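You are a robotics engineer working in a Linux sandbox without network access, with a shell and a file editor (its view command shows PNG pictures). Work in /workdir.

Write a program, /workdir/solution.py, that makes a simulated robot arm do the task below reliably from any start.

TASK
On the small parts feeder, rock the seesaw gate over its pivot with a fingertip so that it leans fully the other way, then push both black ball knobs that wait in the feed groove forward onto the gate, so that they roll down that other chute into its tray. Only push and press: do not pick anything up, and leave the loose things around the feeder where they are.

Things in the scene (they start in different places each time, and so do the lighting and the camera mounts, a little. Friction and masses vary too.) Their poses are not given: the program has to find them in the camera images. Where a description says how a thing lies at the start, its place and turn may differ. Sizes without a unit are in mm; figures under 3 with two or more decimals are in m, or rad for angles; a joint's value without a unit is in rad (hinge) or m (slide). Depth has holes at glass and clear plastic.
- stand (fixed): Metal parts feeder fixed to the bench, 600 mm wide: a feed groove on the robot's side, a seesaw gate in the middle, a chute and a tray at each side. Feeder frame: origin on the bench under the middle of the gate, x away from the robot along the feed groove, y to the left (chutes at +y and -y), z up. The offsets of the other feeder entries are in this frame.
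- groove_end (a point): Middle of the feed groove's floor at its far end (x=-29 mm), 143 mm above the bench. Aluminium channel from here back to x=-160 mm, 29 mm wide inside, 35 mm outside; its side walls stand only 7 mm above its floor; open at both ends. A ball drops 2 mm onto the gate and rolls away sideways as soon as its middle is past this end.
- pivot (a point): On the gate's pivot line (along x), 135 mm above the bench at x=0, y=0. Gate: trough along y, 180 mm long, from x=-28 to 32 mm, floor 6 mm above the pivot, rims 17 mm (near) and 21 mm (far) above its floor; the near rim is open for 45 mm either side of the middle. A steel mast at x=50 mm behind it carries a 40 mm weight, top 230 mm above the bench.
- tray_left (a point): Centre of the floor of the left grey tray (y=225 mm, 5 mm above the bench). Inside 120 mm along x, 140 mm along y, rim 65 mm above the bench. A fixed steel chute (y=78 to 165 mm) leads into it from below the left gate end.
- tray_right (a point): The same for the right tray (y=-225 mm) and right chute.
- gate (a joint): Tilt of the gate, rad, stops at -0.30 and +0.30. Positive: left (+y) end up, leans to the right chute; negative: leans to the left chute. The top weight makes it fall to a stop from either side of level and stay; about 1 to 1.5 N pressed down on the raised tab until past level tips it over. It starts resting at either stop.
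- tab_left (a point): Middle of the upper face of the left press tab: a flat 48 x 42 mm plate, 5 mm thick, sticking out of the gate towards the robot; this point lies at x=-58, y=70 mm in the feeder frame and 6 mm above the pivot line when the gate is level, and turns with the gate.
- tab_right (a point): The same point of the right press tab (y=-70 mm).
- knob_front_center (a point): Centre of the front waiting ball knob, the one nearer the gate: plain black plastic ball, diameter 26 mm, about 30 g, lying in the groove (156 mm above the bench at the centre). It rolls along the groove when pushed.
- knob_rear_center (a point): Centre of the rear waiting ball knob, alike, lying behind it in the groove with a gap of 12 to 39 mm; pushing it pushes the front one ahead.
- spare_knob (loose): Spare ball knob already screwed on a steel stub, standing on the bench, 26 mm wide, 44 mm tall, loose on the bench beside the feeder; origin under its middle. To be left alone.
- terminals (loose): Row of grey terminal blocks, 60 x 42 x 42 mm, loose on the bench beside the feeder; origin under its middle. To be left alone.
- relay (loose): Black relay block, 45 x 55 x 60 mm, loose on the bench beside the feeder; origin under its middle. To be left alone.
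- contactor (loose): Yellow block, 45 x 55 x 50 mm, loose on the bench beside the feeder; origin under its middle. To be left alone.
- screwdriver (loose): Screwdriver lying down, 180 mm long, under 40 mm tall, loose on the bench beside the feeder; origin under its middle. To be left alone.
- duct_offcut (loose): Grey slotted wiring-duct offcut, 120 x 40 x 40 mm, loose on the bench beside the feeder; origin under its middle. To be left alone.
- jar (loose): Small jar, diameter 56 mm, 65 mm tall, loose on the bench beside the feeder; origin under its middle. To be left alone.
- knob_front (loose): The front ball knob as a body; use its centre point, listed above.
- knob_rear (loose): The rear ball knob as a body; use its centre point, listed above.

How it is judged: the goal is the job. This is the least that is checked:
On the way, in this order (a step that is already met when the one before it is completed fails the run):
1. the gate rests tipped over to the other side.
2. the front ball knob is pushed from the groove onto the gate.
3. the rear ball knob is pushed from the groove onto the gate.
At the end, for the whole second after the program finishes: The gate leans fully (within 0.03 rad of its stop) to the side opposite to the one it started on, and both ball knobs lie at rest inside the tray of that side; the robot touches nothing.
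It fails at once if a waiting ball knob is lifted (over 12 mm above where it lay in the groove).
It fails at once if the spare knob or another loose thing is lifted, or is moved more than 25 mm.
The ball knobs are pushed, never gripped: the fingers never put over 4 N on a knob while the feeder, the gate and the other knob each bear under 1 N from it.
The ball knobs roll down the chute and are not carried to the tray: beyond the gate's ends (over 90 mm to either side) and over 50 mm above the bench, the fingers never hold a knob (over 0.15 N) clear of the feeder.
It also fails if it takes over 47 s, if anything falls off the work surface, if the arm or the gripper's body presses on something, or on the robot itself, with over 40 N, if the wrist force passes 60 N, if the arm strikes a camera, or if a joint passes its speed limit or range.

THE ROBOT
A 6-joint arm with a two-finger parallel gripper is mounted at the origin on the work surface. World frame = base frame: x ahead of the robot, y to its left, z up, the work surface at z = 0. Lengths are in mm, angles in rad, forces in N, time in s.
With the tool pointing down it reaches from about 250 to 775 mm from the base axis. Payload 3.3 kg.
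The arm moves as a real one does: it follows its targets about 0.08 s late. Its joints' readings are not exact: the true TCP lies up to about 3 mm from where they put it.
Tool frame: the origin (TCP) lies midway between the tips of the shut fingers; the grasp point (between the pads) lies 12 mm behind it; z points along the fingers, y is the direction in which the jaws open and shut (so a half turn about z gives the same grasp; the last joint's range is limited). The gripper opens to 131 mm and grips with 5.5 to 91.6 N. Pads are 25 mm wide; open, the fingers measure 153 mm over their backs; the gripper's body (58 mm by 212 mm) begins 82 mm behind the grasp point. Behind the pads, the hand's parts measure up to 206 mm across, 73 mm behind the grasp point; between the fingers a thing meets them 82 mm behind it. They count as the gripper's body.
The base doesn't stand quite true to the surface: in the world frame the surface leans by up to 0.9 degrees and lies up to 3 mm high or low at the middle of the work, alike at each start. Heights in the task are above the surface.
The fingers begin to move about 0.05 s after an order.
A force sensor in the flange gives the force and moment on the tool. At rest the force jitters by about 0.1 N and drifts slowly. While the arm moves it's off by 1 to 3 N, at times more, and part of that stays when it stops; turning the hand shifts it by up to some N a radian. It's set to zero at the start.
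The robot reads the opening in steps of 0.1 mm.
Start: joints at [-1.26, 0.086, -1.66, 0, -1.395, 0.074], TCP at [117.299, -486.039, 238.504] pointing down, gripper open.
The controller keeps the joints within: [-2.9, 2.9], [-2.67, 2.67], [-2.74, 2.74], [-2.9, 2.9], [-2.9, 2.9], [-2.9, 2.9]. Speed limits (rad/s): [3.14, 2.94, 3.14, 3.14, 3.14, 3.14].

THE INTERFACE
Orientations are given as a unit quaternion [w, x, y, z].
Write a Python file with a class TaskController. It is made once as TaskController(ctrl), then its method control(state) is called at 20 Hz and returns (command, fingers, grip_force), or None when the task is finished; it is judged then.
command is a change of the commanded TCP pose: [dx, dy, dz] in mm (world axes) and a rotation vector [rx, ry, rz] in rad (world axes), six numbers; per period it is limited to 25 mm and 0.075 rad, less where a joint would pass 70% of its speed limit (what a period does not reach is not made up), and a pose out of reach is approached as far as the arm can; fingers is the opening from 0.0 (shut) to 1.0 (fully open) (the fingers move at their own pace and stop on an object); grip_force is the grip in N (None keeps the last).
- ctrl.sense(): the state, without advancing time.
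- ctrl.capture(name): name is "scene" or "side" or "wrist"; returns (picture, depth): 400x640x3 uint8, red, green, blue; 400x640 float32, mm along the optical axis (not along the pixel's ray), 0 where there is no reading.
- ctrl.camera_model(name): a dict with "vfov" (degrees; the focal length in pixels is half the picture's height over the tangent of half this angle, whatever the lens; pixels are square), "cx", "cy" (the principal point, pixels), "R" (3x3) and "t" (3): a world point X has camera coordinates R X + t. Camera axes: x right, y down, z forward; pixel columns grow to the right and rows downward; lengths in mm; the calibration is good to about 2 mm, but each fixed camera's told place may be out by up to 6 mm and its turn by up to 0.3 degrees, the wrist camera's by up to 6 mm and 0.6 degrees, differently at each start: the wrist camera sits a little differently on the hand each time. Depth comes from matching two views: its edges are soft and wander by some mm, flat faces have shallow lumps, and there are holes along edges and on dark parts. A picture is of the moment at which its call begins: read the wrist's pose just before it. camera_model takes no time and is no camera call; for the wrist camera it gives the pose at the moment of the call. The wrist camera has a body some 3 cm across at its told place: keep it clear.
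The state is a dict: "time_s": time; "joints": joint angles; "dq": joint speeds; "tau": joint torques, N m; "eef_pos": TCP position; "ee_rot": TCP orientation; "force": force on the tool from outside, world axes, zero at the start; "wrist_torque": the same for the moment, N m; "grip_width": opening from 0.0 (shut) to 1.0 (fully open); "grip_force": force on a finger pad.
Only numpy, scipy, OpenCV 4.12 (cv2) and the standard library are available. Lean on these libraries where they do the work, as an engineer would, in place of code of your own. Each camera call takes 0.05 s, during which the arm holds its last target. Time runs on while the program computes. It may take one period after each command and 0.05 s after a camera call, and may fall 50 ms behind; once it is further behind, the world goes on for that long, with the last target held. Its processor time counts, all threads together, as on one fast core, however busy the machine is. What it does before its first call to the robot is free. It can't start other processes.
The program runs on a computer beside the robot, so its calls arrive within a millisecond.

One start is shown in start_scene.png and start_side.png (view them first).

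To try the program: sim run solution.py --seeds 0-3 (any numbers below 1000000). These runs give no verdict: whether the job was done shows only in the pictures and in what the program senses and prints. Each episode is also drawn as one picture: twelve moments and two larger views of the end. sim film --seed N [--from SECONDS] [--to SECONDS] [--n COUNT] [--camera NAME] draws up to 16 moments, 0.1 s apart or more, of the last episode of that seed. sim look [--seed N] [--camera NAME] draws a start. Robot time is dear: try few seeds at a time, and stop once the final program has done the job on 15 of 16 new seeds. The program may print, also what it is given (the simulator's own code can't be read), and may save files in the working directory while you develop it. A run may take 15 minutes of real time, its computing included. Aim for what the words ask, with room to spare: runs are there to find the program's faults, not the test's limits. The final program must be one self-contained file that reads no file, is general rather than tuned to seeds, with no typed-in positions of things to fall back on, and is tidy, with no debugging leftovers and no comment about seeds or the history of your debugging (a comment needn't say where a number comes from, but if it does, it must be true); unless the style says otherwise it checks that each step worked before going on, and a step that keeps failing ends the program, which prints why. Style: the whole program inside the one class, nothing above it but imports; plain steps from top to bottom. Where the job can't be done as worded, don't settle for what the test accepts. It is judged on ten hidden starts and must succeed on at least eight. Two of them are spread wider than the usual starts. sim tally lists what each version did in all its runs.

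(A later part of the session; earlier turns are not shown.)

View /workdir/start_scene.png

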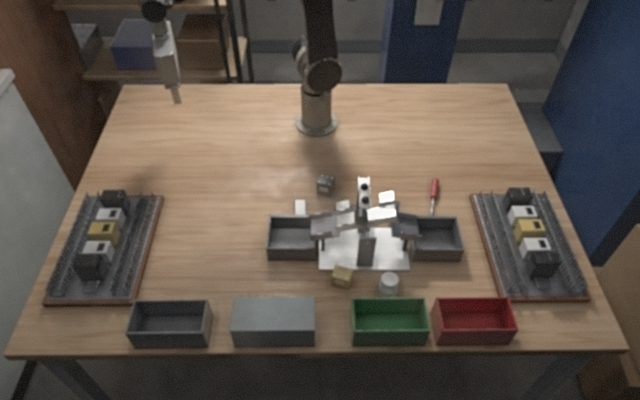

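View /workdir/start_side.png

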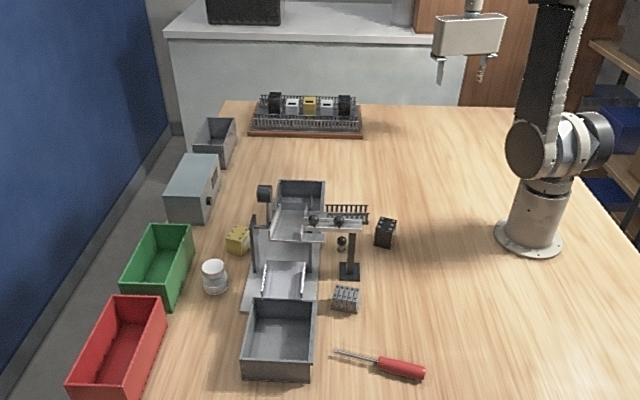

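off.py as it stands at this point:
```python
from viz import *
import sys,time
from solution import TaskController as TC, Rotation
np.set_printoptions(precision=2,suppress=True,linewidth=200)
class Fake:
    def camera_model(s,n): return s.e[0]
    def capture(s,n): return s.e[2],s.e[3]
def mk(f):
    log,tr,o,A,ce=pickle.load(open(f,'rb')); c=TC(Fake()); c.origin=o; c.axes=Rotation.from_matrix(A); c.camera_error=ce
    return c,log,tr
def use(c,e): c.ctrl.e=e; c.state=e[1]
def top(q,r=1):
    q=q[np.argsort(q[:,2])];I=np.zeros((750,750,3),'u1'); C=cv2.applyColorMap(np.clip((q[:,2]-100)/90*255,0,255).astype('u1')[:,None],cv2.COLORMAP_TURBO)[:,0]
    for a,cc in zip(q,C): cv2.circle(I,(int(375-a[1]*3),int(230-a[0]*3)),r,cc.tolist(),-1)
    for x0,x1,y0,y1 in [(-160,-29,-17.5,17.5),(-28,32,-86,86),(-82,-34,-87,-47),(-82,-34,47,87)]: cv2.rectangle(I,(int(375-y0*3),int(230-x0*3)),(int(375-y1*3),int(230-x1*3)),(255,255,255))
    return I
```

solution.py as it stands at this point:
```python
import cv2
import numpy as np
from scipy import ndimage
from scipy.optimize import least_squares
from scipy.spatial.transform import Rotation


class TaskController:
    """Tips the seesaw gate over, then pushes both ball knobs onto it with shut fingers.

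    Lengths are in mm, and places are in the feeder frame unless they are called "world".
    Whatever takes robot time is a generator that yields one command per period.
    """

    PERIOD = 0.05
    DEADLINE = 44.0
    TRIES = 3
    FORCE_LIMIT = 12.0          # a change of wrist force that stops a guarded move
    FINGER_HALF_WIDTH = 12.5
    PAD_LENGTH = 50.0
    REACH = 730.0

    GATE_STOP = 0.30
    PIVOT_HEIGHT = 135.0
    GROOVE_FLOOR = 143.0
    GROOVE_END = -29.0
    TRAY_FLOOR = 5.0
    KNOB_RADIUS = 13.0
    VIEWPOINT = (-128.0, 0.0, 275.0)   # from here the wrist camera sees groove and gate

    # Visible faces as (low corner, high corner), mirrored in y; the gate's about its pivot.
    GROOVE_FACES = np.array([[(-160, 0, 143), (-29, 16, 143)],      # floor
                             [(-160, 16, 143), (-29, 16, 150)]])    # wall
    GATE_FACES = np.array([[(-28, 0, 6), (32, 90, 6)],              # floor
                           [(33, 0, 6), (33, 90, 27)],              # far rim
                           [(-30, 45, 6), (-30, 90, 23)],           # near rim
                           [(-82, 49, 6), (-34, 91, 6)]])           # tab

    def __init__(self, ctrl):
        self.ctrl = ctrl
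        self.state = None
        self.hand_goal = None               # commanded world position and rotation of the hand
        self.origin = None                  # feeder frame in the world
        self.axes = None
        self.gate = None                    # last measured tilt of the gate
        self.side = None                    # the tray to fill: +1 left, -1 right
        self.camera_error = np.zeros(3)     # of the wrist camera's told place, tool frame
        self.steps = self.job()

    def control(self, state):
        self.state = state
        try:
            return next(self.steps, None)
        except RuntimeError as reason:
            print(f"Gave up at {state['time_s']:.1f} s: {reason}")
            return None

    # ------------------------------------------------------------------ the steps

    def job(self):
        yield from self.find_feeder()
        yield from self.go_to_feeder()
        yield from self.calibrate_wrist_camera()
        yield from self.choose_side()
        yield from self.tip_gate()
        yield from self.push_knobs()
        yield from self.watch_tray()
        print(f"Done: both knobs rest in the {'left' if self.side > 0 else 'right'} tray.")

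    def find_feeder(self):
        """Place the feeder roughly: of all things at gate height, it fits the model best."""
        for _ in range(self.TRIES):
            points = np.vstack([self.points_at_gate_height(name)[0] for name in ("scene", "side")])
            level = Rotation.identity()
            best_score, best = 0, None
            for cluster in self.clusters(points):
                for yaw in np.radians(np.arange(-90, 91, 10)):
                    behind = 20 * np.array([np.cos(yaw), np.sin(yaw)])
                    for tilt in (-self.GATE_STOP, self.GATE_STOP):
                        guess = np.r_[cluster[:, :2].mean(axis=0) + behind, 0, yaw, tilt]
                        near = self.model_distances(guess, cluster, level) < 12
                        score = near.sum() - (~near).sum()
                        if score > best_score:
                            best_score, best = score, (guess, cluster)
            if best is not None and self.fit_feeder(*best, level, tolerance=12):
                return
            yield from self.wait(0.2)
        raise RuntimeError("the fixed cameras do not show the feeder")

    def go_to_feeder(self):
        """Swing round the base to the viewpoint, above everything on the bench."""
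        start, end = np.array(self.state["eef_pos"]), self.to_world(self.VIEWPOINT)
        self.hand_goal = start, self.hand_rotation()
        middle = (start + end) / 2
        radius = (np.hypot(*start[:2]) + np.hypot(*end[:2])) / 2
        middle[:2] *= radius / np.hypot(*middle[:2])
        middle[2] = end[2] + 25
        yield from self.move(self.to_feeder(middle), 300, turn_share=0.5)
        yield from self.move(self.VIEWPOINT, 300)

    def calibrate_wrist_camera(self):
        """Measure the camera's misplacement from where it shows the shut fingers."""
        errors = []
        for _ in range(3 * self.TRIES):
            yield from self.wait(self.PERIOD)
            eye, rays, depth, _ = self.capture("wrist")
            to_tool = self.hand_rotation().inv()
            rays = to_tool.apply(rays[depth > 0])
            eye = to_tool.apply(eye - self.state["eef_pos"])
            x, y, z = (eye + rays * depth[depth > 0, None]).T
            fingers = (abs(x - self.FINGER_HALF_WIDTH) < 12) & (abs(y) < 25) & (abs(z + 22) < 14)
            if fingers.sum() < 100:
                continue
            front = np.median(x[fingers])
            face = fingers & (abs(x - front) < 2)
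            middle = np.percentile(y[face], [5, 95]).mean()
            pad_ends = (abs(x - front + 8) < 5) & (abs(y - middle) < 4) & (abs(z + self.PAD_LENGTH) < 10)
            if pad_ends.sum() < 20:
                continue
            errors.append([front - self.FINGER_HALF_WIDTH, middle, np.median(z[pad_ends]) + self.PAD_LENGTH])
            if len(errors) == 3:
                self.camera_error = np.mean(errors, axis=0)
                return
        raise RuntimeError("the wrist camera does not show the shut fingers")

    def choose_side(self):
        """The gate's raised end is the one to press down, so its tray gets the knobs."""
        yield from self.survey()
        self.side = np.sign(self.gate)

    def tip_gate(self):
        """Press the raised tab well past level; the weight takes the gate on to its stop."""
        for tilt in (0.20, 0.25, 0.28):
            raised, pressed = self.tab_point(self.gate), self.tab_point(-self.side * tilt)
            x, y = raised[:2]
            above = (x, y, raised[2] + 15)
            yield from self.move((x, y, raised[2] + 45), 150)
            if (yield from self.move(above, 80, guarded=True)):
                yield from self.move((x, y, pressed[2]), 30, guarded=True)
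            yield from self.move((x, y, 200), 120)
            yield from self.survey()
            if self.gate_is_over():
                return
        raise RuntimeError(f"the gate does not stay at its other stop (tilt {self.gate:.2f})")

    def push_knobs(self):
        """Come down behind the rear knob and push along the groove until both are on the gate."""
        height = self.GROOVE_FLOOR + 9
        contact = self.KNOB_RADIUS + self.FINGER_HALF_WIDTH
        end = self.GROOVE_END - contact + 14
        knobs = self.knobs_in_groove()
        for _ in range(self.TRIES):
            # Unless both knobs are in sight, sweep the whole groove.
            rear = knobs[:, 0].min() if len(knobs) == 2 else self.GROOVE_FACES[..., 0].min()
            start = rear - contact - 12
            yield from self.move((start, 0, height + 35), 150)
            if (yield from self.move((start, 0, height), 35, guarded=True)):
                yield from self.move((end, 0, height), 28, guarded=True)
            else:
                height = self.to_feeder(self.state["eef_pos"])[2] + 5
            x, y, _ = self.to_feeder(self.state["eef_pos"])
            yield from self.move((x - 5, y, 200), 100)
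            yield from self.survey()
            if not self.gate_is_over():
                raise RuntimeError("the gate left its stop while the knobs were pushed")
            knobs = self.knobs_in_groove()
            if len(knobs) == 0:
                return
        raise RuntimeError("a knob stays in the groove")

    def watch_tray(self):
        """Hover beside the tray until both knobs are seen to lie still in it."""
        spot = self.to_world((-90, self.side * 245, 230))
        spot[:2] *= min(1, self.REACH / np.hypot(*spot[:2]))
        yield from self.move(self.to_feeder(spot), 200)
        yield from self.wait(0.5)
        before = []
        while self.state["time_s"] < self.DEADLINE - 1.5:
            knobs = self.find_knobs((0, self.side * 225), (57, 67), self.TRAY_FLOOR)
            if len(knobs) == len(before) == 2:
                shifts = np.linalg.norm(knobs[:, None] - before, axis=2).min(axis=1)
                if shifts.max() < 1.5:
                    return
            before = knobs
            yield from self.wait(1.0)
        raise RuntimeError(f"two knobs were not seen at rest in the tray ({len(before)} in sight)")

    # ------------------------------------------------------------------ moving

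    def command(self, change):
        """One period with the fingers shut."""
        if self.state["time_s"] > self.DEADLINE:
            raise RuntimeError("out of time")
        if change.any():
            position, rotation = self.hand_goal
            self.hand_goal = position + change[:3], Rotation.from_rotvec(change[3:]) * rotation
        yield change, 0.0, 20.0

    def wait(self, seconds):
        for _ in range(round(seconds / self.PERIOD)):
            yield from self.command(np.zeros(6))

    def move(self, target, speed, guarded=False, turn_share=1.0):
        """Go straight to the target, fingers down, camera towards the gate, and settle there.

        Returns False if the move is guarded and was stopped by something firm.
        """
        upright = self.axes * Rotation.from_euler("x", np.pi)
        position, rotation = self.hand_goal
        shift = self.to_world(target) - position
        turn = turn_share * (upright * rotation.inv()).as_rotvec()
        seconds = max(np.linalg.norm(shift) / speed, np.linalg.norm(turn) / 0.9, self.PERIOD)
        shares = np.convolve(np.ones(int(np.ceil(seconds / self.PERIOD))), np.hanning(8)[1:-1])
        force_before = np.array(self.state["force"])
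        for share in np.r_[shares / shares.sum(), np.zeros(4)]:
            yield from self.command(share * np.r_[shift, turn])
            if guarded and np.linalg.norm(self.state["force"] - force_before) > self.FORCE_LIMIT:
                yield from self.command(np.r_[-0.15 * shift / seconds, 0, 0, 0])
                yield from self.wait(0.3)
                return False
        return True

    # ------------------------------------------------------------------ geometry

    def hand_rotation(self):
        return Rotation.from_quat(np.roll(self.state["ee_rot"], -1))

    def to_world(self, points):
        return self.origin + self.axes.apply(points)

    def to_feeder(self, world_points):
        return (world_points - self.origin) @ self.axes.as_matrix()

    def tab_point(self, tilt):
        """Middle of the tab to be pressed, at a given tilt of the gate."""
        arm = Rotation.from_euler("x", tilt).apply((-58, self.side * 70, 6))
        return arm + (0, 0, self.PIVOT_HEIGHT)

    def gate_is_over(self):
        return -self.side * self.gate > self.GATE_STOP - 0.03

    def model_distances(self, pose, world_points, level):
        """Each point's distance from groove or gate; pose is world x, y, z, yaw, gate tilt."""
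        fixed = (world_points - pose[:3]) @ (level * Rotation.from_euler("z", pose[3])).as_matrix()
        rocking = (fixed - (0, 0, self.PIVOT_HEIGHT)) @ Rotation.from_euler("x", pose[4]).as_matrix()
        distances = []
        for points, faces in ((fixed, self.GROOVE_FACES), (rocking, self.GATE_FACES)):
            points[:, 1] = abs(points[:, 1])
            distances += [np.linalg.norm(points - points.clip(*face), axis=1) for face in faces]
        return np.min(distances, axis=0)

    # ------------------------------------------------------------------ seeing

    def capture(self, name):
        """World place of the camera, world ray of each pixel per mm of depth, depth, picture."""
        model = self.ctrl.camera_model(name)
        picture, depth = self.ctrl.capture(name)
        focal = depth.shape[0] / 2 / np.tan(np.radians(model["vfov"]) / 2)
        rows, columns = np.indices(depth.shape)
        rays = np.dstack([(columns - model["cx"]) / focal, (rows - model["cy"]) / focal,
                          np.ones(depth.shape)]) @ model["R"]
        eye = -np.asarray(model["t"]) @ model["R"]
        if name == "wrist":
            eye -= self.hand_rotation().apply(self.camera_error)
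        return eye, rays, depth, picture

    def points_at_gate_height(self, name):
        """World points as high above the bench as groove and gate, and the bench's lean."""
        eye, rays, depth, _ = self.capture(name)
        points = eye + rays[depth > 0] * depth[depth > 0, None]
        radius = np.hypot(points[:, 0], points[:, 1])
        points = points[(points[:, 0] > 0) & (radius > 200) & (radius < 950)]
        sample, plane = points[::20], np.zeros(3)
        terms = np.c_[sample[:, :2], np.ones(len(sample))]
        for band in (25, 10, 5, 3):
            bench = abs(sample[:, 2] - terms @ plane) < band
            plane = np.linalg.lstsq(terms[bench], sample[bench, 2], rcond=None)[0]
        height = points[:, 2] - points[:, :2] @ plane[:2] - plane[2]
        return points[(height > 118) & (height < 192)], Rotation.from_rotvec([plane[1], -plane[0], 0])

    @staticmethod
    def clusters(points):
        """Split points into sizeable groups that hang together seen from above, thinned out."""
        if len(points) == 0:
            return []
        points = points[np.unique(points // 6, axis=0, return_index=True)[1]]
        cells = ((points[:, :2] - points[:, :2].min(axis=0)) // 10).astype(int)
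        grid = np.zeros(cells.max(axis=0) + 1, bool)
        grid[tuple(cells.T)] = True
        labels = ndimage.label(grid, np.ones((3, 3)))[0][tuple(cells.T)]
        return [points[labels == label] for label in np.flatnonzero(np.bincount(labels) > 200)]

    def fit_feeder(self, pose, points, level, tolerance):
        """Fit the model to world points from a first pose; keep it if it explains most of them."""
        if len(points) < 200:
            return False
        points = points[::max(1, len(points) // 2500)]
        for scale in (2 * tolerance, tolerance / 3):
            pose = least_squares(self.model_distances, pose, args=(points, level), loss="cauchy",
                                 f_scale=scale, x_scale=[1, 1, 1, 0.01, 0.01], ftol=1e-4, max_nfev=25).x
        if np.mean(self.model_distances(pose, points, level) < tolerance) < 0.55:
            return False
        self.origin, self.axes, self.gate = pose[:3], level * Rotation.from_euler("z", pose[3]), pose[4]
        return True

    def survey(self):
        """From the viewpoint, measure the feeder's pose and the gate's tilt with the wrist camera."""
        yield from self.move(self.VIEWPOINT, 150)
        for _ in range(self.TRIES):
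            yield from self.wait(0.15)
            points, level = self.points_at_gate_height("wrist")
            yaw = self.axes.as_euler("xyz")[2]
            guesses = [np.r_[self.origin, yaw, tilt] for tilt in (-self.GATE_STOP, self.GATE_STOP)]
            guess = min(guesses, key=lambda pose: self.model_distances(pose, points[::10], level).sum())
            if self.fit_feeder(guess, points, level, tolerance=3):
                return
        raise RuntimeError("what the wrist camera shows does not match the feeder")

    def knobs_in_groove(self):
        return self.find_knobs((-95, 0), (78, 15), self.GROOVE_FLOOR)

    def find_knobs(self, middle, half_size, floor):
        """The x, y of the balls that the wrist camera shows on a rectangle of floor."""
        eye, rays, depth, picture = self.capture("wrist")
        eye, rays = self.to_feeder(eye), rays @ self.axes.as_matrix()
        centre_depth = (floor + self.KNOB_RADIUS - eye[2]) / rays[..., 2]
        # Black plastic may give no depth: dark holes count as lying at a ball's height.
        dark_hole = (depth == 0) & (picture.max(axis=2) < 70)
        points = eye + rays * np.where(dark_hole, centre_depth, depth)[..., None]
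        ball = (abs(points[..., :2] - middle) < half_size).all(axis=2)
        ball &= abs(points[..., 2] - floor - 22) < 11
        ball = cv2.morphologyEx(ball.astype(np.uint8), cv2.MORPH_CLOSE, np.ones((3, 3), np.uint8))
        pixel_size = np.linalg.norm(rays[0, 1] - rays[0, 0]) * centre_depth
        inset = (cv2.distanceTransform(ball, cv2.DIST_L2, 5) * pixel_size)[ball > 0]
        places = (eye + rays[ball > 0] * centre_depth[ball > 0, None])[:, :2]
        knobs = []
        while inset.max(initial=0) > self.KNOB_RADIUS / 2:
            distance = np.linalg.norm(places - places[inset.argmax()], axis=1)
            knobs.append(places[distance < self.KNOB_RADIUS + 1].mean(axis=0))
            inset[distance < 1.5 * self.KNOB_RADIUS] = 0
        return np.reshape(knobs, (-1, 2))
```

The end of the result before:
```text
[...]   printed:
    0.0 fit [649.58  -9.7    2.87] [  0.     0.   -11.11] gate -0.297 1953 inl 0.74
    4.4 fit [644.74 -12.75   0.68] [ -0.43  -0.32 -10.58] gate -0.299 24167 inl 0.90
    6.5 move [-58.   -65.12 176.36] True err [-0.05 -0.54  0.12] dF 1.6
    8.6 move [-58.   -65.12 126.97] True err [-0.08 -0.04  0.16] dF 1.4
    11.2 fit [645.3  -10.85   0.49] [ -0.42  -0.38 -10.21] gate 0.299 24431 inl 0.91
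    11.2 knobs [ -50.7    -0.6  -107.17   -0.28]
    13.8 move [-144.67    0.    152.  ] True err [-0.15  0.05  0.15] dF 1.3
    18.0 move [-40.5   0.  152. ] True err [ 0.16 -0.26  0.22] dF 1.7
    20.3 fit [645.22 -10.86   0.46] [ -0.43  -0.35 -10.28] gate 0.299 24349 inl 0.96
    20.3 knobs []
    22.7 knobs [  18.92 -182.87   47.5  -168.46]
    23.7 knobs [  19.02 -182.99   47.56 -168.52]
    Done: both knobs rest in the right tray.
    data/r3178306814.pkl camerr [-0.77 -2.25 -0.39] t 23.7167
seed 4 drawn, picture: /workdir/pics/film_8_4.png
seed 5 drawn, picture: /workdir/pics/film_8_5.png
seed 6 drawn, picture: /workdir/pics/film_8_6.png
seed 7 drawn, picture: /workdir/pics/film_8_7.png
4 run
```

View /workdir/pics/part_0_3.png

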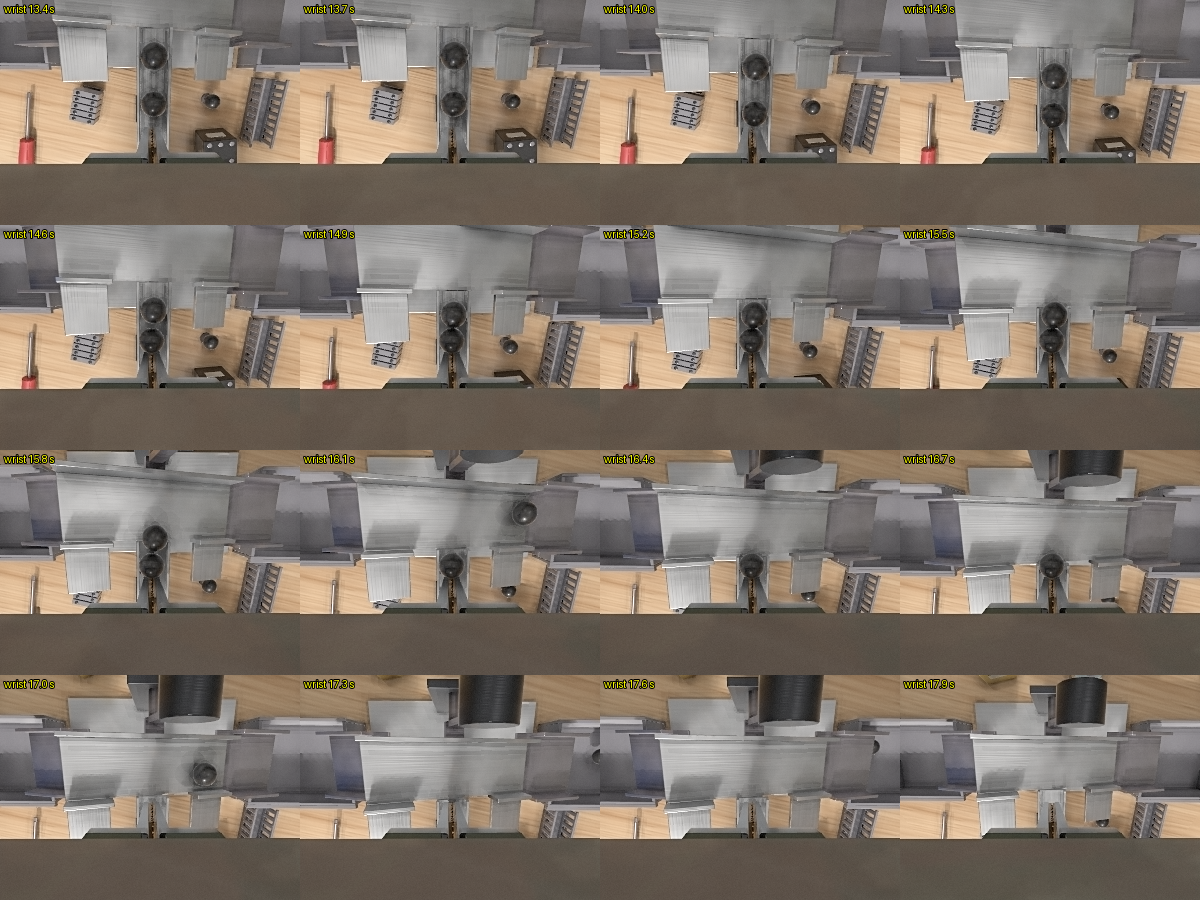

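```bash
cd /workdir; cat > t3.py <<'E'
from off import *
from scipy.optimize import least_squares
for f in sorted(glob.glob('data/r*')):
    c,log,tr=mk(f); print(f)
    for i in (5,6):
        use(c,log[i]); p,l=c.points_at_gate_height('wrist'); p=p[::9]
        v=np.r_[c.origin,c.axes.as_euler('xyz')[2],0,0]
        v[4]=min((-.3,.3),key=lambda t:c.model_distances(np.r_[v[:4],t],p,l).sum())
        for fs in (6,1): v=least_squares(lambda v:c.model_distances(v,p,l*Rotation.from_euler('y',v[5])),v,loss='cauchy',f_scale=fs,x_scale=[1,1,1,.01,.01,.01],ftol=1e-4).x
        print('  ',v*[1,1,1,57.3,100,57.3])
    o=c.origin.copy(); y0=c.axes.as_euler('xyz')[2]; E=[]
    for a,dx,dy in [(.5,0,0),(-.5,0,0),(.3,-100,100),(-.3,60,-200)]:
        R=Rotation.from_euler('z',a).as_matrix(); T=o+[dx,dy,0]-R@o
        class F:
            def camera_model(s,n): m=dict(log[n=='side'][0]); m['R']=m['R']@R.T; m['t']=m['t']-m['R']@T; return m
            def capture(s,n): return log[n=='side'][2:]
        k=TC(F()); k.state=tr[0]; list(k.find_feeder()); E.append((np.linalg.norm(k.origin-o-[dx,dy,0]),np.degrees(k.axes.as_euler('xyz')[2]-y0-a)))
    print('   coarse',np.ravel(E))
E
python3 t3.py
```

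```text
data/r304592832.pkl
   [548.49 -21.07  -0.38  17.32 -30.12   0.24]
   [548.46 -20.58  -0.32  17.4   29.84   0.23]
   coarse [ 7.3  -0.05  7.34  0.26  7.42  0.17  7.12  0.15]
data/r3178306814.pkl
   [644.16 -12.18   0.45 -10.47 -29.83   0.24]
   [644.1  -11.74   0.13 -10.44  29.98   0.36]
   coarse [ 5.45 -0.58  5.24 -0.49  5.31 -0.43  5.6  -0.56]
data/r3305430257.pkl
   [527.08 133.    -1.59  12.01 -30.18   0.5 ]
   [526.74 133.38  -1.77  12.1   29.75   0.6 ]
   coarse [4.21 0.34 3.99 0.22 4.03 0.48 3.87 0.26]
data/r4145711299.pkl
   [522.99 174.32  -3.4   -8.83 -29.85   0.82]
   [522.94 174.85  -3.53  -8.74  29.98   0.83]
   coarse [ 1.19 -0.08  1.35 -0.03  0.94 -0.24  1.23 -0.15]
data/r665296924.pkl
   [571.06 -63.46   0.27 -15.78  30.11   0.43]
   [570.87 -63.74   0.25 -15.82 -29.78   0.4 ]
   coarse [4.65 1.08 4.67 1.15 4.68 1.28 4.78 1.18]
```

```bash
cd /workdir; python3 - <<'E'
s=open('solution.py').read()
def rep(a,b):
    global s
    assert s.count(a)==1,a
    s=s.replace(a,b)
rep("+ behind, 0, yaw, tilt]","+ behind, 0, 0, yaw, tilt]")
rep("np.r_[self.origin, yaw, tilt]","np.r_[self.origin, 0, yaw, tilt]")
rep('''        """Each point's distance from groove or gate; pose is world x, y, z, yaw, gate tilt."""
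        fixed = (world_points - pose[:3]) @ (level * Rotation.from_euler("z", pose[3])).as_matrix()
''','''        """Each point's distance from groove or gate; pose is world x, y, z, pitch, yaw, gate tilt."""
        fixed = (world_points - pose[:3]) @ (level * Rotation.from_euler("yz", pose[3:5])).as_matrix()
''')
rep('Rotation.from_euler("x", pose[4])','Rotation.from_euler("x", pose[5])')
rep('''        self.origin, self.axes, self.gate = pose[:3], level * Rotation.from_euler("z", pose[3]), pose[4]
''','''        self.origin, self.gate = pose[:3], pose[5]
        self.axes = level * Rotation.from_euler("yz", pose[3:5])
''')
rep('''            errors.append([front - self.FINGER_HALF_WIDTH, middle, np.median(z[pad_ends]) + self.PAD_LENGTH])
''','''            seen = np.array([front, middle, np.median(z[pad_ends])])
            errors.append(seen - (self.FINGER_HALF_WIDTH, 0, -self.PAD_LENGTH))
''')
open('solution.py','w').write(s)
E
sim run solution.py --seeds 100-105
```

```text
seed 100: stopped at 0.10 s: the program stopped with an error, or used up its computing time (0.1 s)
  peaks (forces smoothed over 0.04 s; joint_speed as a share of its limit): {'wrist_N': 0.03, 'joint_speed': 0.0}
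  printed:
    Traceback (most recent call last):
      File "/workdir/solution.py", line 53, in control
        return next(self.steps, None)
      File "/workdir/solution.py", line 61, in job
        yield from self.find_feeder()
      File "/workdir/solution.py", line 85, in find_feeder
        if best is not None and self.fit_feeder(*best, level, tolerance=12):
                                ~~~~~~~~~~~~~~~^^^^^^^^^^^^^^^^^^^^^^^^^^^^
      File "/workdir/solution.py", line 300, in fit_feeder
        pose = least_squares(self.model_distances, pose, args=(points, level), loss="cauchy",
               ~~~~~~~~~~~~~^^^^^^^^^^^^^^^^^^^^^^^^^^^^^^^^^^^^^^^^^^^^^^^^^^^^^^^^^^^^^^^^^
    ValueError: Inconsistent shapes between `x_scale` and `x0`.
seed 101: stopped at 0.10 s: the program stopped with an error, or used up its computing time (0.1 s)
  peaks (forces smoothed over 0.04 s; joint_speed as a share of its limit): {'wrist_N': 0.03, 'joint_speed': 0.0}
  printed:
    Traceback (most recent call last):
      File "/workdir/solution.py", line 53, in control
        return next(self.steps, None)
      File "/workdir/solution.py", line 61, in job
        yield from self.find_feeder()
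      File "/workdir/solution.py", line 85, in find_feeder
        if best is not None and self.fit_feeder(*best, level, tolerance=12):
                                ~~~~~~~~~~~~~~~^^^^^^^^^^^^^^^^^^^^^^^^^^^^
      File "/workdir/solution.py", line 300, in fit_feeder
        pose = least_squares(self.model_distances, pose, args=(points, level), loss="cauchy",
               ~~~~~~~~~~~~~^^^^^^^^^^^^^^^^^^^^^^^^^^^^^^^^^^^^^^^^^^^^^^^^^^^^^^^^^^^^^^^^^
    ValueError: Inconsistent shapes between `x_scale` and `x0`.
seed 102: stopped at 0.10 s: the program stopped with an error, or used up its computing time (0.1 s)
  peaks (forces smoothed over 0.04 s; joint_speed as a share of its limit): {'wrist_N': 0.03, 'joint_speed': 0.0}
  printed:
    Traceback (most recent call last):
      File "/workdir/solution.py", line 53, in control
        return next(self.steps, None)
      File "/workdir/solution.py", line 61, in job
        yield from self.find_feeder()
      File "/workdir/solution.py", line 85, in find_feeder
        if best is not None and self.fit_feeder(*best, level, tolerance=12):
                                ~~~~~~~~~~~~~~~^^^^^^^^^^^^^^^^^^^^^^^^^^^^
      File "/workdir/solution.py", line 300, in fit_feeder
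        pose = least_squares(self.model_distances, pose, args=(points, level), loss="cauchy",
               ~~~~~~~~~~~~~^^^^^^^^^^^^^^^^^^^^^^^^^^^^^^^^^^^^^^^^^^^^^^^^^^^^^^^^^^^^^^^^^
    ValueError: Inconsistent shapes between `x_scale` and `x0`.
seed 103: stopped at 0.10 s: the program stopped with an error, or used up its computing time (0.1 s)
  peaks (forces smoothed over 0.04 s; joint_speed as a share of its limit): {'wrist_N': 0.03, 'joint_speed': 0.0}
  printed:
    Traceback (most recent call last):
      File "/workdir/solution.py", line 53, in control
        return next(self.steps, None)
      File "/workdir/solution.py", line 61, in job
        yield from self.find_feeder()
      File "/workdir/solution.py", line 85, in find_feeder
        if best is not None and self.fit_feeder(*best, level, tolerance=12):
                                ~~~~~~~~~~~~~~~^^^^^^^^^^^^^^^^^^^^^^^^^^^^
      File "/workdir/solution.py", line 300, in fit_feeder
        pose = least_squares(self.model_distances, pose, args=(points, level), loss="cauchy",
               ~~~~~~~~~~~~~^^^^^^^^^^^^^^^^^^^^^^^^^^^^^^^^^^^^^^^^^^^^^^^^^^^^^^^^^^^^^^^^^
    ValueError: Inconsistent shapes between `x_scale` and `x0`.
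seed 104: stopped at 0.10 s: the program stopped with an error, or used up its computing time (0.1 s)
  peaks (forces smoothed over 0.04 s; joint_speed as a share of its limit): {'wrist_N': 0.03, 'joint_speed': 0.0}
  printed:
    Traceback (most recent call last):
      File "/workdir/solution.py", line 53, in control
        return next(self.steps, None)
      File "/workdir/solution.py", line 61, in job
        yield from self.find_feeder()
      File "/workdir/solution.py", line 85, in find_feeder
        if best is not None and self.fit_feeder(*best, level, tolerance=12):
                                ~~~~~~~~~~~~~~~^^^^^^^^^^^^^^^^^^^^^^^^^^^^
      File "/workdir/solution.py", line 300, in fit_feeder
        pose = least_squares(self.model_distances, pose, args=(points, level), loss="cauchy",
               ~~~~~~~~~~~~~^^^^^^^^^^^^^^^^^^^^^^^^^^^^^^^^^^^^^^^^^^^^^^^^^^^^^^^^^^^^^^^^^
    ValueError: Inconsistent shapes between `x_scale` and `x0`.
seed 105: stopped at 0.10 s: the program stopped with an error, or used up its computing time (0.1 s)
  peaks (forces smoothed over 0.04 s; joint_speed as a share of its limit): {'wrist_N': 0.03, 'joint_speed': 0.0}
  printed:
    Traceback (most recent call last):
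      File "/workdir/solution.py", line 53, in control
        return next(self.steps, None)
      File "/workdir/solution.py", line 61, in job
        yield from self.find_feeder()
      File "/workdir/solution.py", line 85, in find_feeder
        if best is not None and self.fit_feeder(*best, level, tolerance=12):
                                ~~~~~~~~~~~~~~~^^^^^^^^^^^^^^^^^^^^^^^^^^^^
      File "/workdir/solution.py", line 300, in fit_feeder
        pose = least_squares(self.model_distances, pose, args=(points, level), loss="cauchy",
               ~~~~~~~~~~~~~^^^^^^^^^^^^^^^^^^^^^^^^^^^^^^^^^^^^^^^^^^^^^^^^^^^^^^^^^^^^^^^^^
    ValueError: Inconsistent shapes between `x_scale` and `x0`.
6 run
```

```bash
cd /workdir; sed -i 's/x_scale=\[1, 1, 1, 0.01, 0.01\]/x_scale=[1] * 3 + [0.01] * 3/' solution.py; cat > t4.py <<'E'
from off import *
for f in sorted(glob.glob('data/r*')):
    c,log,tr=mk(f)
    class F:
        i=0
        def camera_model(s,n): k.state=log[s.i][1]; return log[s.i][0]
        def capture(s,n): s.i+=1; return log[s.i-1][2:]
    k=TC(F()); k.state=tr[0]
    while k.control(k.state) is not None: pass
    print(k.origin,k.axes.as_euler('xyz',True),k.gate)
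E
python3 t4.py && sim run solution.py --seeds 200-203
```

```text
Done: both knobs rest in the right tray.
[548.58 -21.    -0.43] [-0.31 -0.21 17.38] 0.29946962699061547
Done: both knobs rest in the right tray.
[644.26 -11.51   0.14] [ -0.43  -0.06 -10.44] 0.29884141920493584
Done: both knobs rest in the right tray.
[526.84 133.09  -2.84] [-0.23 -0.02 12.11] 0.2988771184248931
Done: both knobs rest in the right tray.
[522.95 175.15  -3.53] [-0.38 -0.36 -8.72] 0.29836183445406195
Done: both knobs rest in the left tray.
[571.12 -63.57   0.27] [ -0.14  -0.3  -15.84] -0.2995553922815878
seed 200: ran (25.32 s, 0.07 s of it while the program computed)
  peaks (forces smoothed over 0.04 s; joint_speed as a share of its limit): {'wrist_N': 2.57, 'joint_speed': 0.23}
  printed:
    Done: both knobs rest in the left tray.
seed 201: ran (24.51 s, 0.06 s of it while the program computed)
  peaks (forces smoothed over 0.04 s; joint_speed as a share of its limit): {'wrist_N': 2.53, 'joint_speed': 0.21}
  printed:
    Done: both knobs rest in the left tray.
seed 202: ran (24.35 s, 0.05 s of it while the program computed)
  peaks (forces smoothed over 0.04 s; joint_speed as a share of its limit): {'wrist_N': 2.51, 'joint_speed': 0.24}
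  printed:
    Done: both knobs rest in the right tray.
seed 203: ran (24.26 s, 0.06 s of it while the program computed)
  peaks (forces smoothed over 0.04 s; joint_speed as a share of its limit): {'wrist_N': 2.5, 'joint_speed': 0.23}
  printed:
    Done: both knobs rest in the right tray.
seed 200 drawn, picture: /workdir/pics/film_18_200.png
seed 201 drawn, picture: /workdir/pics/film_18_201.png
seed 202 drawn, picture: /workdir/pics/film_18_202.png
seed 203 drawn, picture: /workdir/pics/film_18_203.png
4 run
```

```bash
cd /workdir; sim run solution.py --seeds 204-209 | grep -v drawn; sim film --seed 200 --from 6 --to 10 --n 9 --camera wrist
```

```text
seed 204: ran (25.1 s)
  peaks (forces smoothed over 0.04 s; joint_speed as a share of its limit): {'wrist_N': 2.52, 'joint_speed': 0.21}
  printed:
    Done: both knobs rest in the right tray.
seed 205: ran (24.8 s)
  peaks (forces smoothed over 0.04 s; joint_speed as a share of its limit): {'wrist_N': 2.49, 'joint_speed': 0.2}
  printed:
    Done: both knobs rest in the left tray.
seed 206: ran (24.4 s)
  peaks (forces smoothed over 0.04 s; joint_speed as a share of its limit): {'wrist_N': 2.51, 'joint_speed': 0.22}
  printed:
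    Done: both knobs rest in the left tray.
seed 207: ran (24.55 s, 0.05 s of it while the program computed)
  peaks (forces smoothed over 0.04 s; joint_speed as a share of its limit): {'wrist_N': 2.46, 'joint_speed': 0.2}
  printed:
    Done: both knobs rest in the right tray.
seed 208: ran (25.51 s, 0.06 s of it while the program computed)
  peaks (forces smoothed over 0.04 s; joint_speed as a share of its limit): {'wrist_N': 2.49, 'joint_speed': 0.21}
  printed:
    Done: both knobs rest in the left tray.
seed 209: ran (24.6 s, 0.05 s of it while the program computed)
  peaks (forces smoothed over 0.04 s; joint_speed as a share of its limit): {'wrist_N': 2.43, 'joint_speed': 0.19}
  printed:
    Done: both knobs rest in the left tray.
6 run
picture: /workdir/pics/part_1_200.png
```

```bash
cd /workdir; sim run solution.py --seeds 210-215 | grep -v drawn; python3 -c "
import cv2,glob,numpy as np
I=[]
for s in range(200,216):
    a=cv2.resize(cv2.imread(glob.glob(f'pics/film_*_{s}.png')[0])[675:],(900,338),interpolation=cv2.INTER_AREA); cv2.putText(a,str(s),(10,320),0,1,(255,255,255),2); I.append(a)
for n,o in (('m',0),('n',8)): cv2.imwrite(f'pics/{n}.png',np.vstack([np.hstack(I[o+i:o+i+2]) for i in (0,2,4,6)]))"; sim tally
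```

View /workdir/pics/m.png

View /workdir/pics/n.png

View /workdir/pics/part_1_200.png

```text
seed 210: ran (24.5 s)
  peaks (forces smoothed over 0.04 s; joint_speed as a share of its limit): {'wrist_N': 2.53, 'joint_speed': 0.24}
  printed:
    Done: both knobs rest in the right tray.
seed 211: ran (24.9 s)
  peaks (forces smoothed over 0.04 s; joint_speed as a share of its limit): {'wrist_N': 2.51, 'joint_speed': 0.22}
  printed:
    Done: both knobs rest in the right tray.
seed 212: ran (24.35 s)
  peaks (forces smoothed over 0.04 s; joint_speed as a share of its limit): {'wrist_N': 2.51, 'joint_speed': 0.21}
  printed:
    Done: both knobs rest in the right tray.
seed 213: ran (25.0 s)
  peaks (forces smoothed over 0.04 s; joint_speed as a share of its limit): {'wrist_N': 2.52, 'joint_speed': 0.2}
  printed:
    Done: both knobs rest in the right tray.
seed 214: ran (24.45 s)
  peaks (forces smoothed over 0.04 s; joint_speed as a share of its limit): {'wrist_N': 2.48, 'joint_speed': 0.2}
  printed:
    Done: both knobs rest in the right tray.
seed 215: ran (24.7 s)
  peaks (forces smoothed over 0.04 s; joint_speed as a share of its limit): {'wrist_N': 2.42, 'joint_speed': 0.19}
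  printed:
    Done: both knobs rest in the left tray.
6 run
version 1, probe.py: 2 runs, on seeds 1-2; peak wrist force 3 N, highest fall 0 mm
version 2, dev.py: 2 runs, on seeds 3-4; peak wrist force 3 N, highest fall 148 mm
version 3, dev.py: 4 runs, on seeds 4-7; peak wrist force 2 N, highest fall 159 mm
version 4, solution.py: 6 runs, on seeds 100-105; peak wrist force 0 N, highest fall 0 mm
version 5, solution.py as it stands: 16 runs, on seeds 200-215; peak wrist force 3 N, highest fall 136 mm
```

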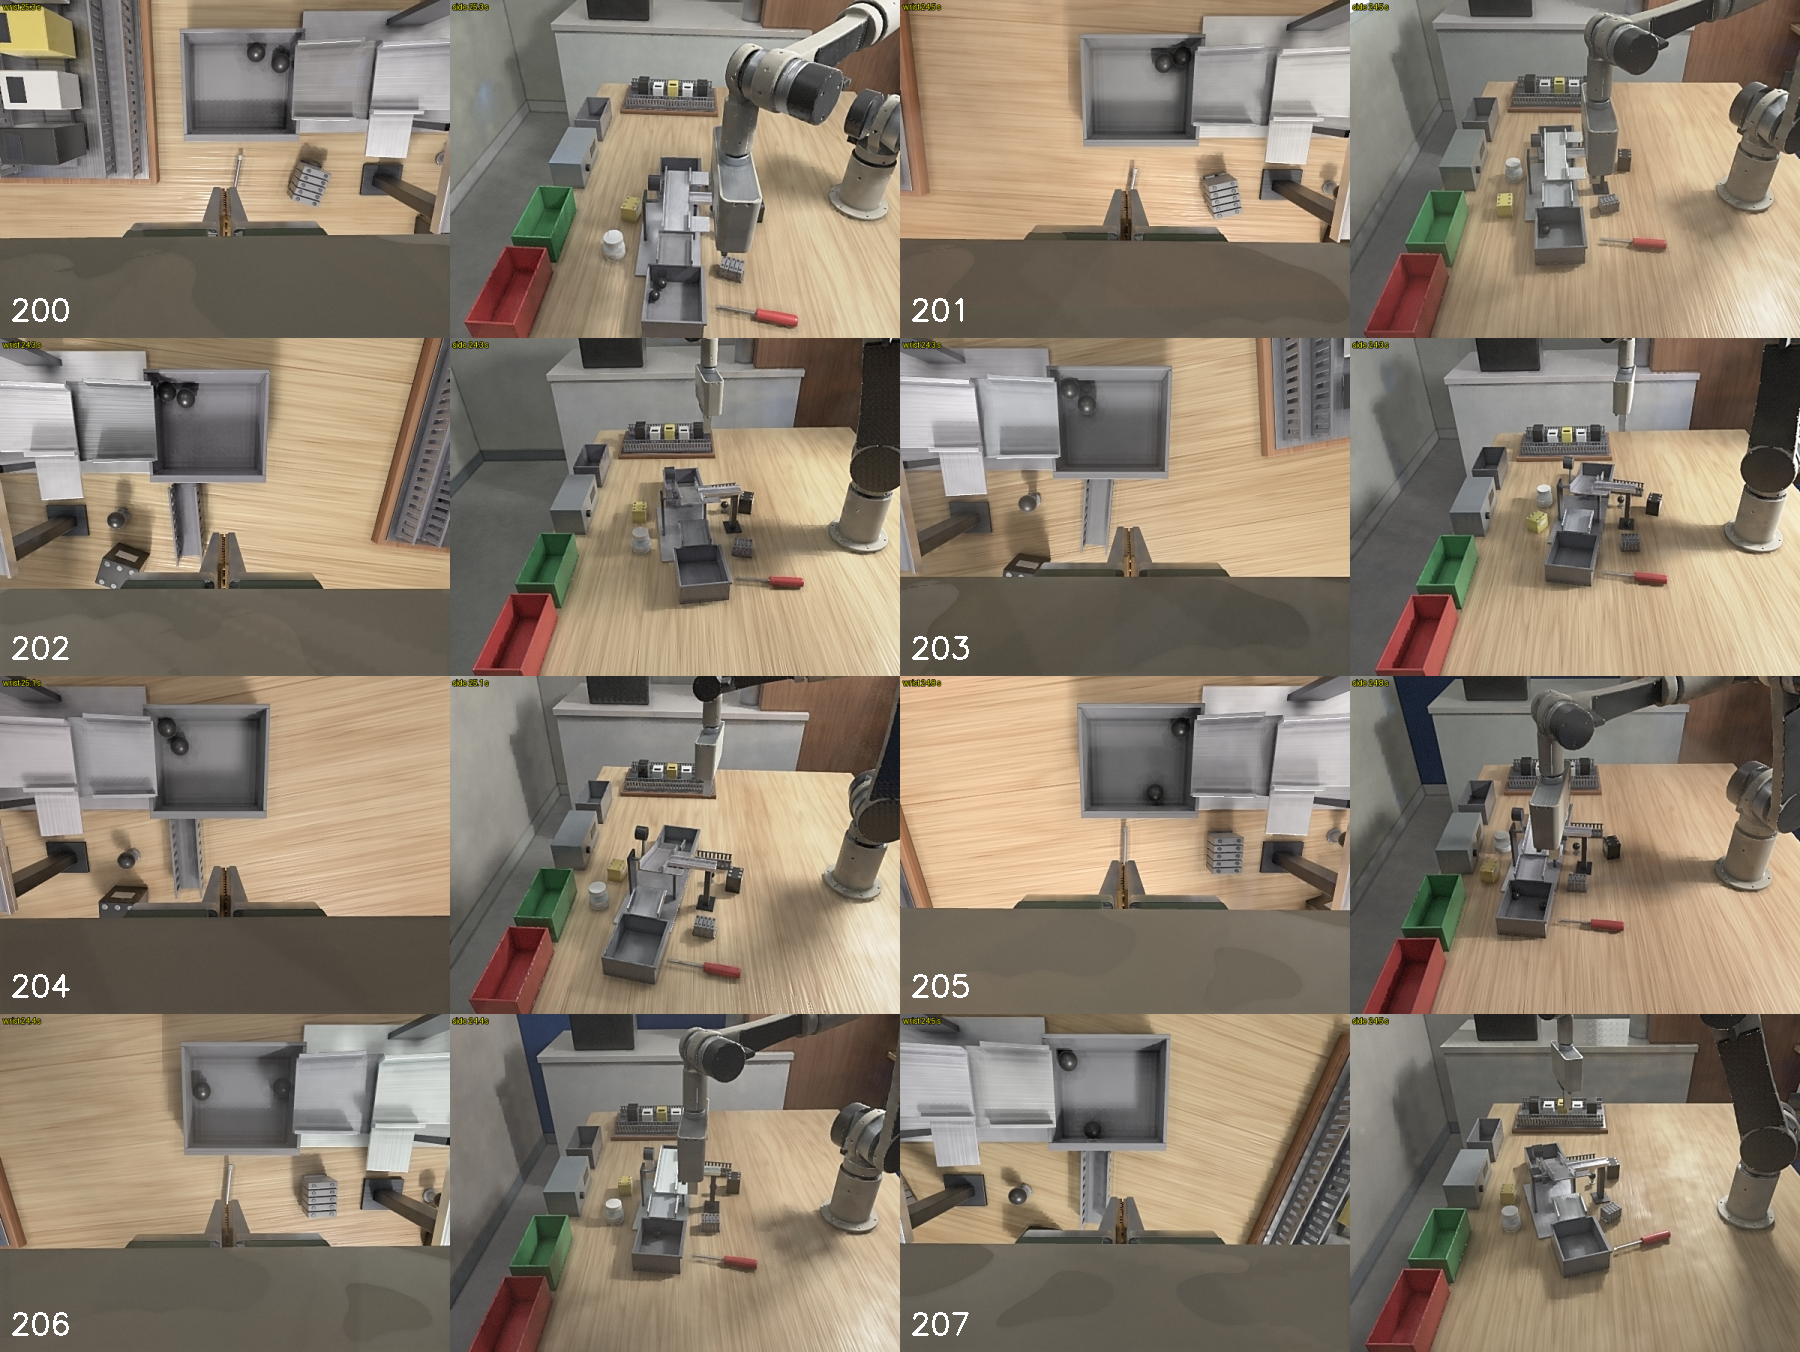

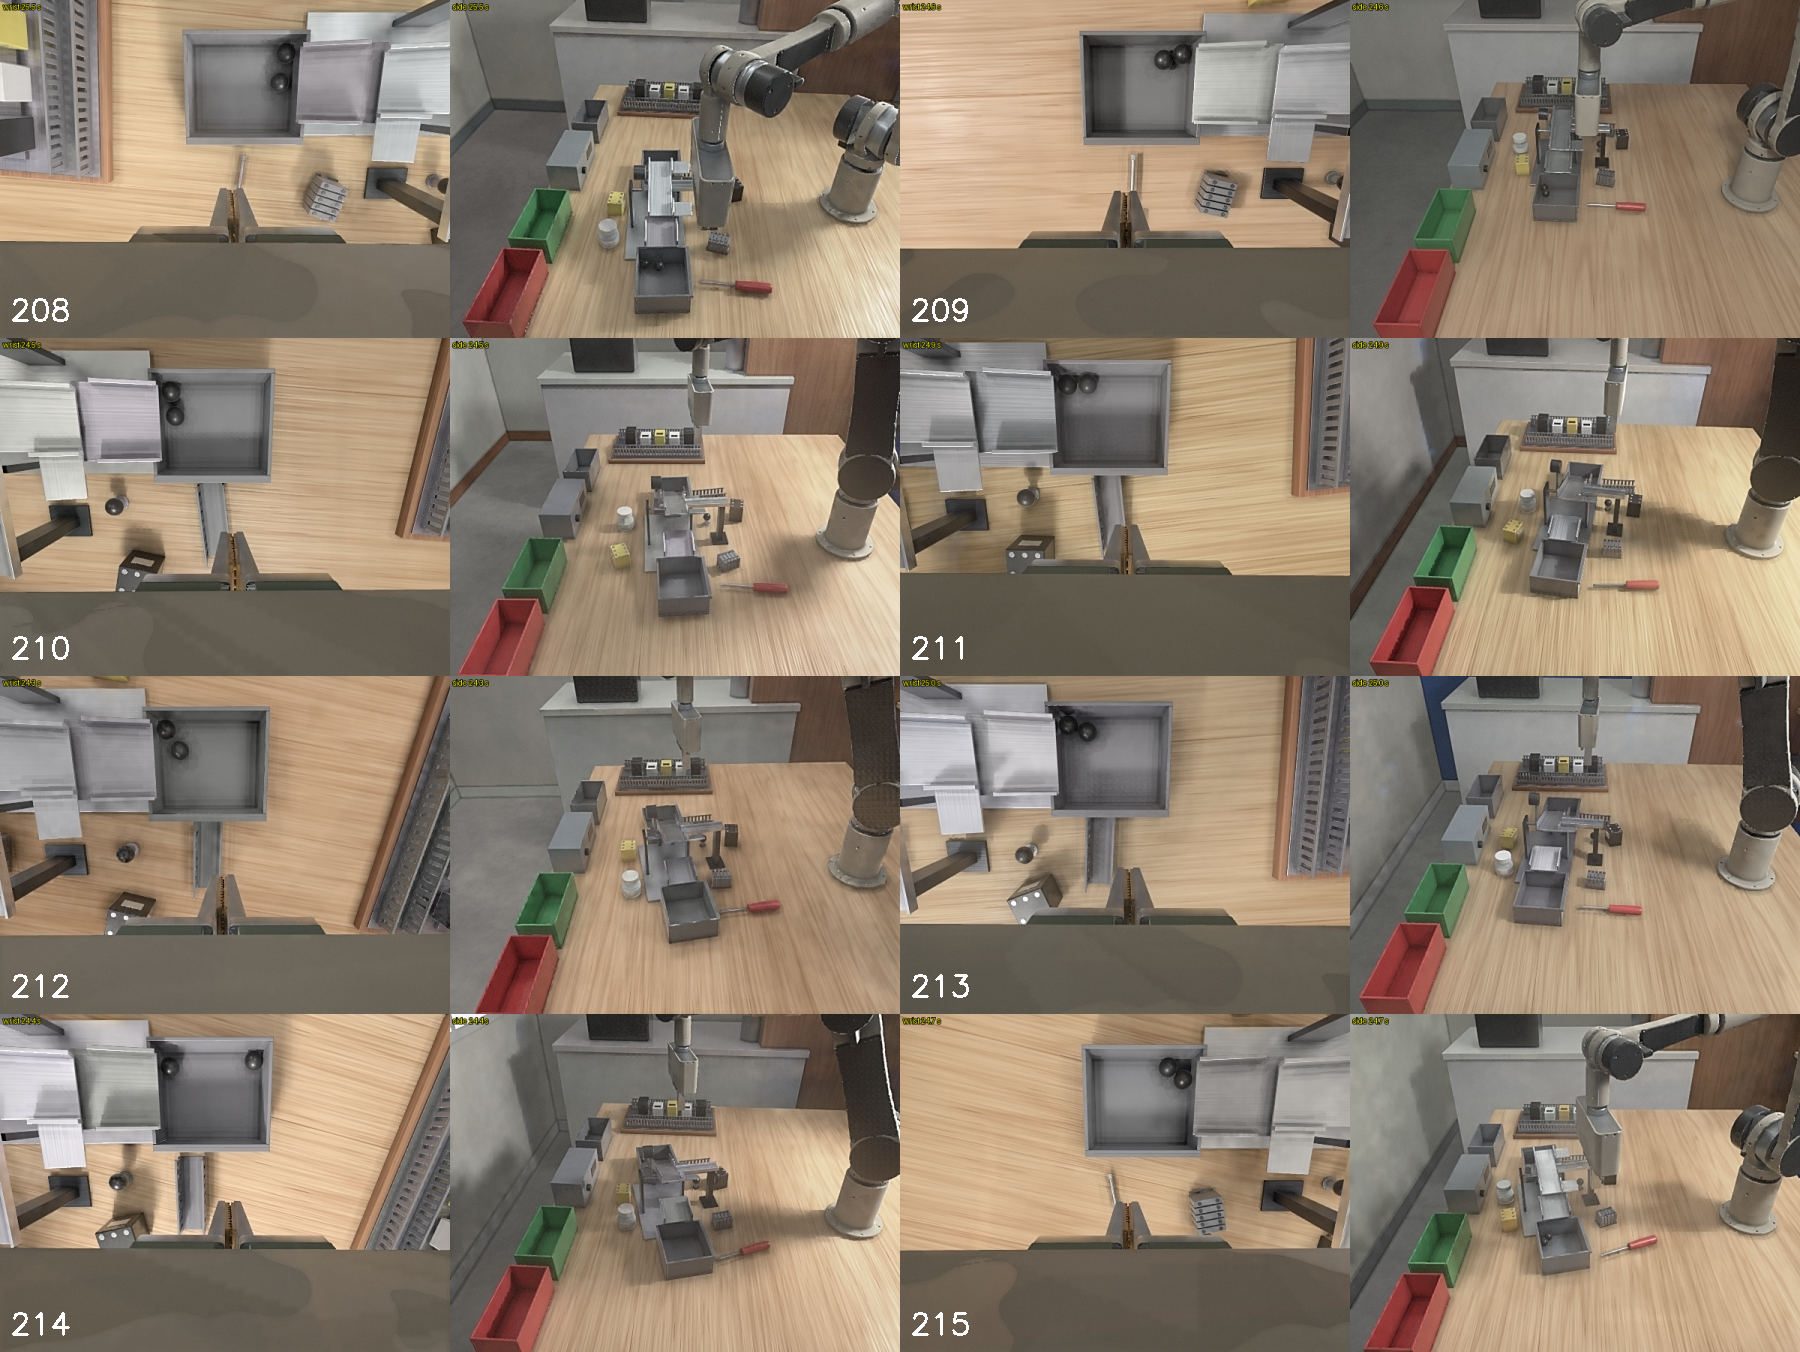

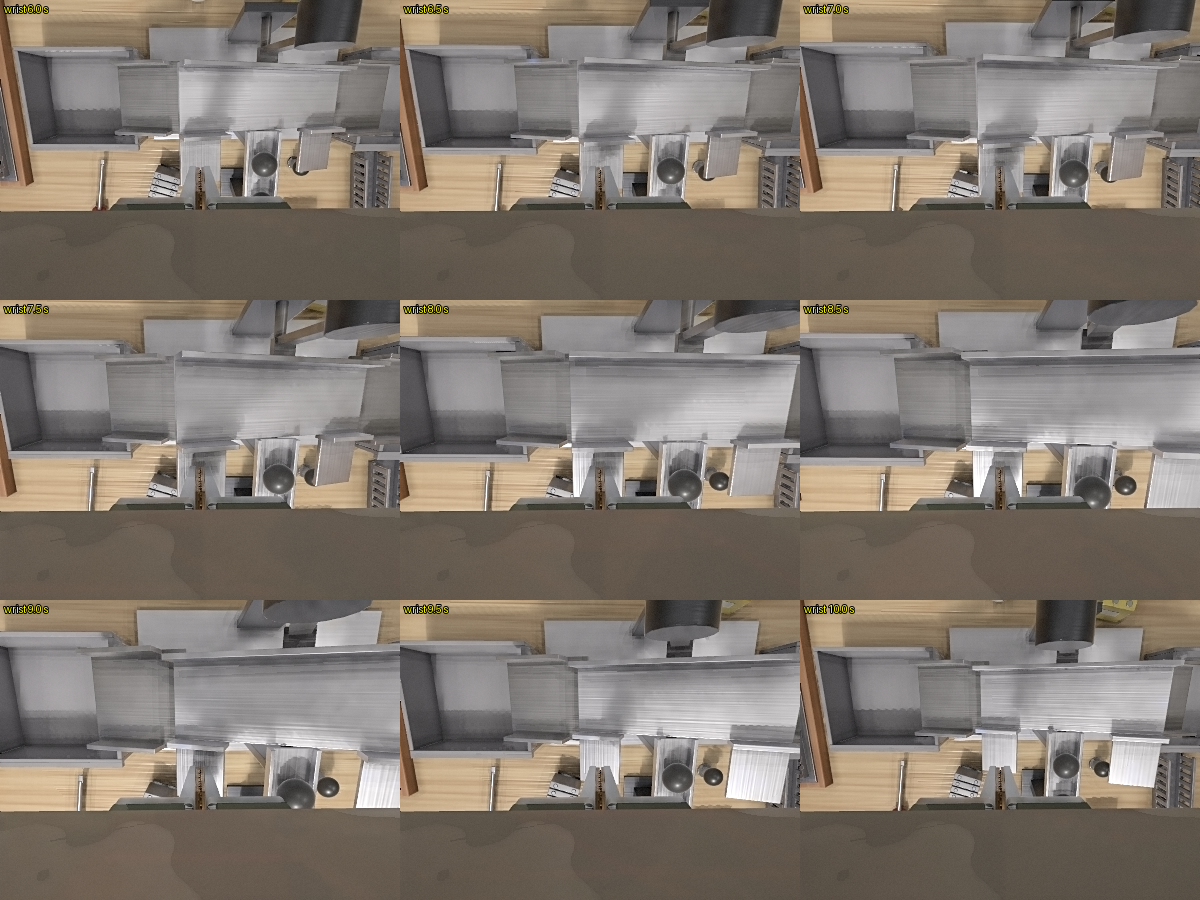

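```bash
cd /workdir; rm -rf probe.py dev.py wrap.txt off.py viz.py t[1-4].py data __pycache__; ls; head -12 solution.py; grep -n "print\|open(" solution.py; sim tally | tail -1
```

```text
pics
solution.py
start_scene.png
start_side.png
import cv2
import numpy as np
from scipy import ndimage
from scipy.optimize import least_squares
from scipy.spatial.transform import Rotation


class TaskController:
    """Tips the seesaw gate over, then pushes both ball knobs onto it with shut fingers.

    Lengths are in mm, and places are in the feeder frame unless they are called "world".
    Whatever takes robot time is a generator that yields one command per period.
55:            print(f"Gave up at {state['time_s']:.1f} s: {reason}")
68:        print(f"Done: both knobs rest in the {'left' if self.side > 0 else 'right'} tray.")
version 5, solution.py as it stands: 16 runs, on seeds 200-215; peak wrist force 3 N, highest fall 136 mm
```

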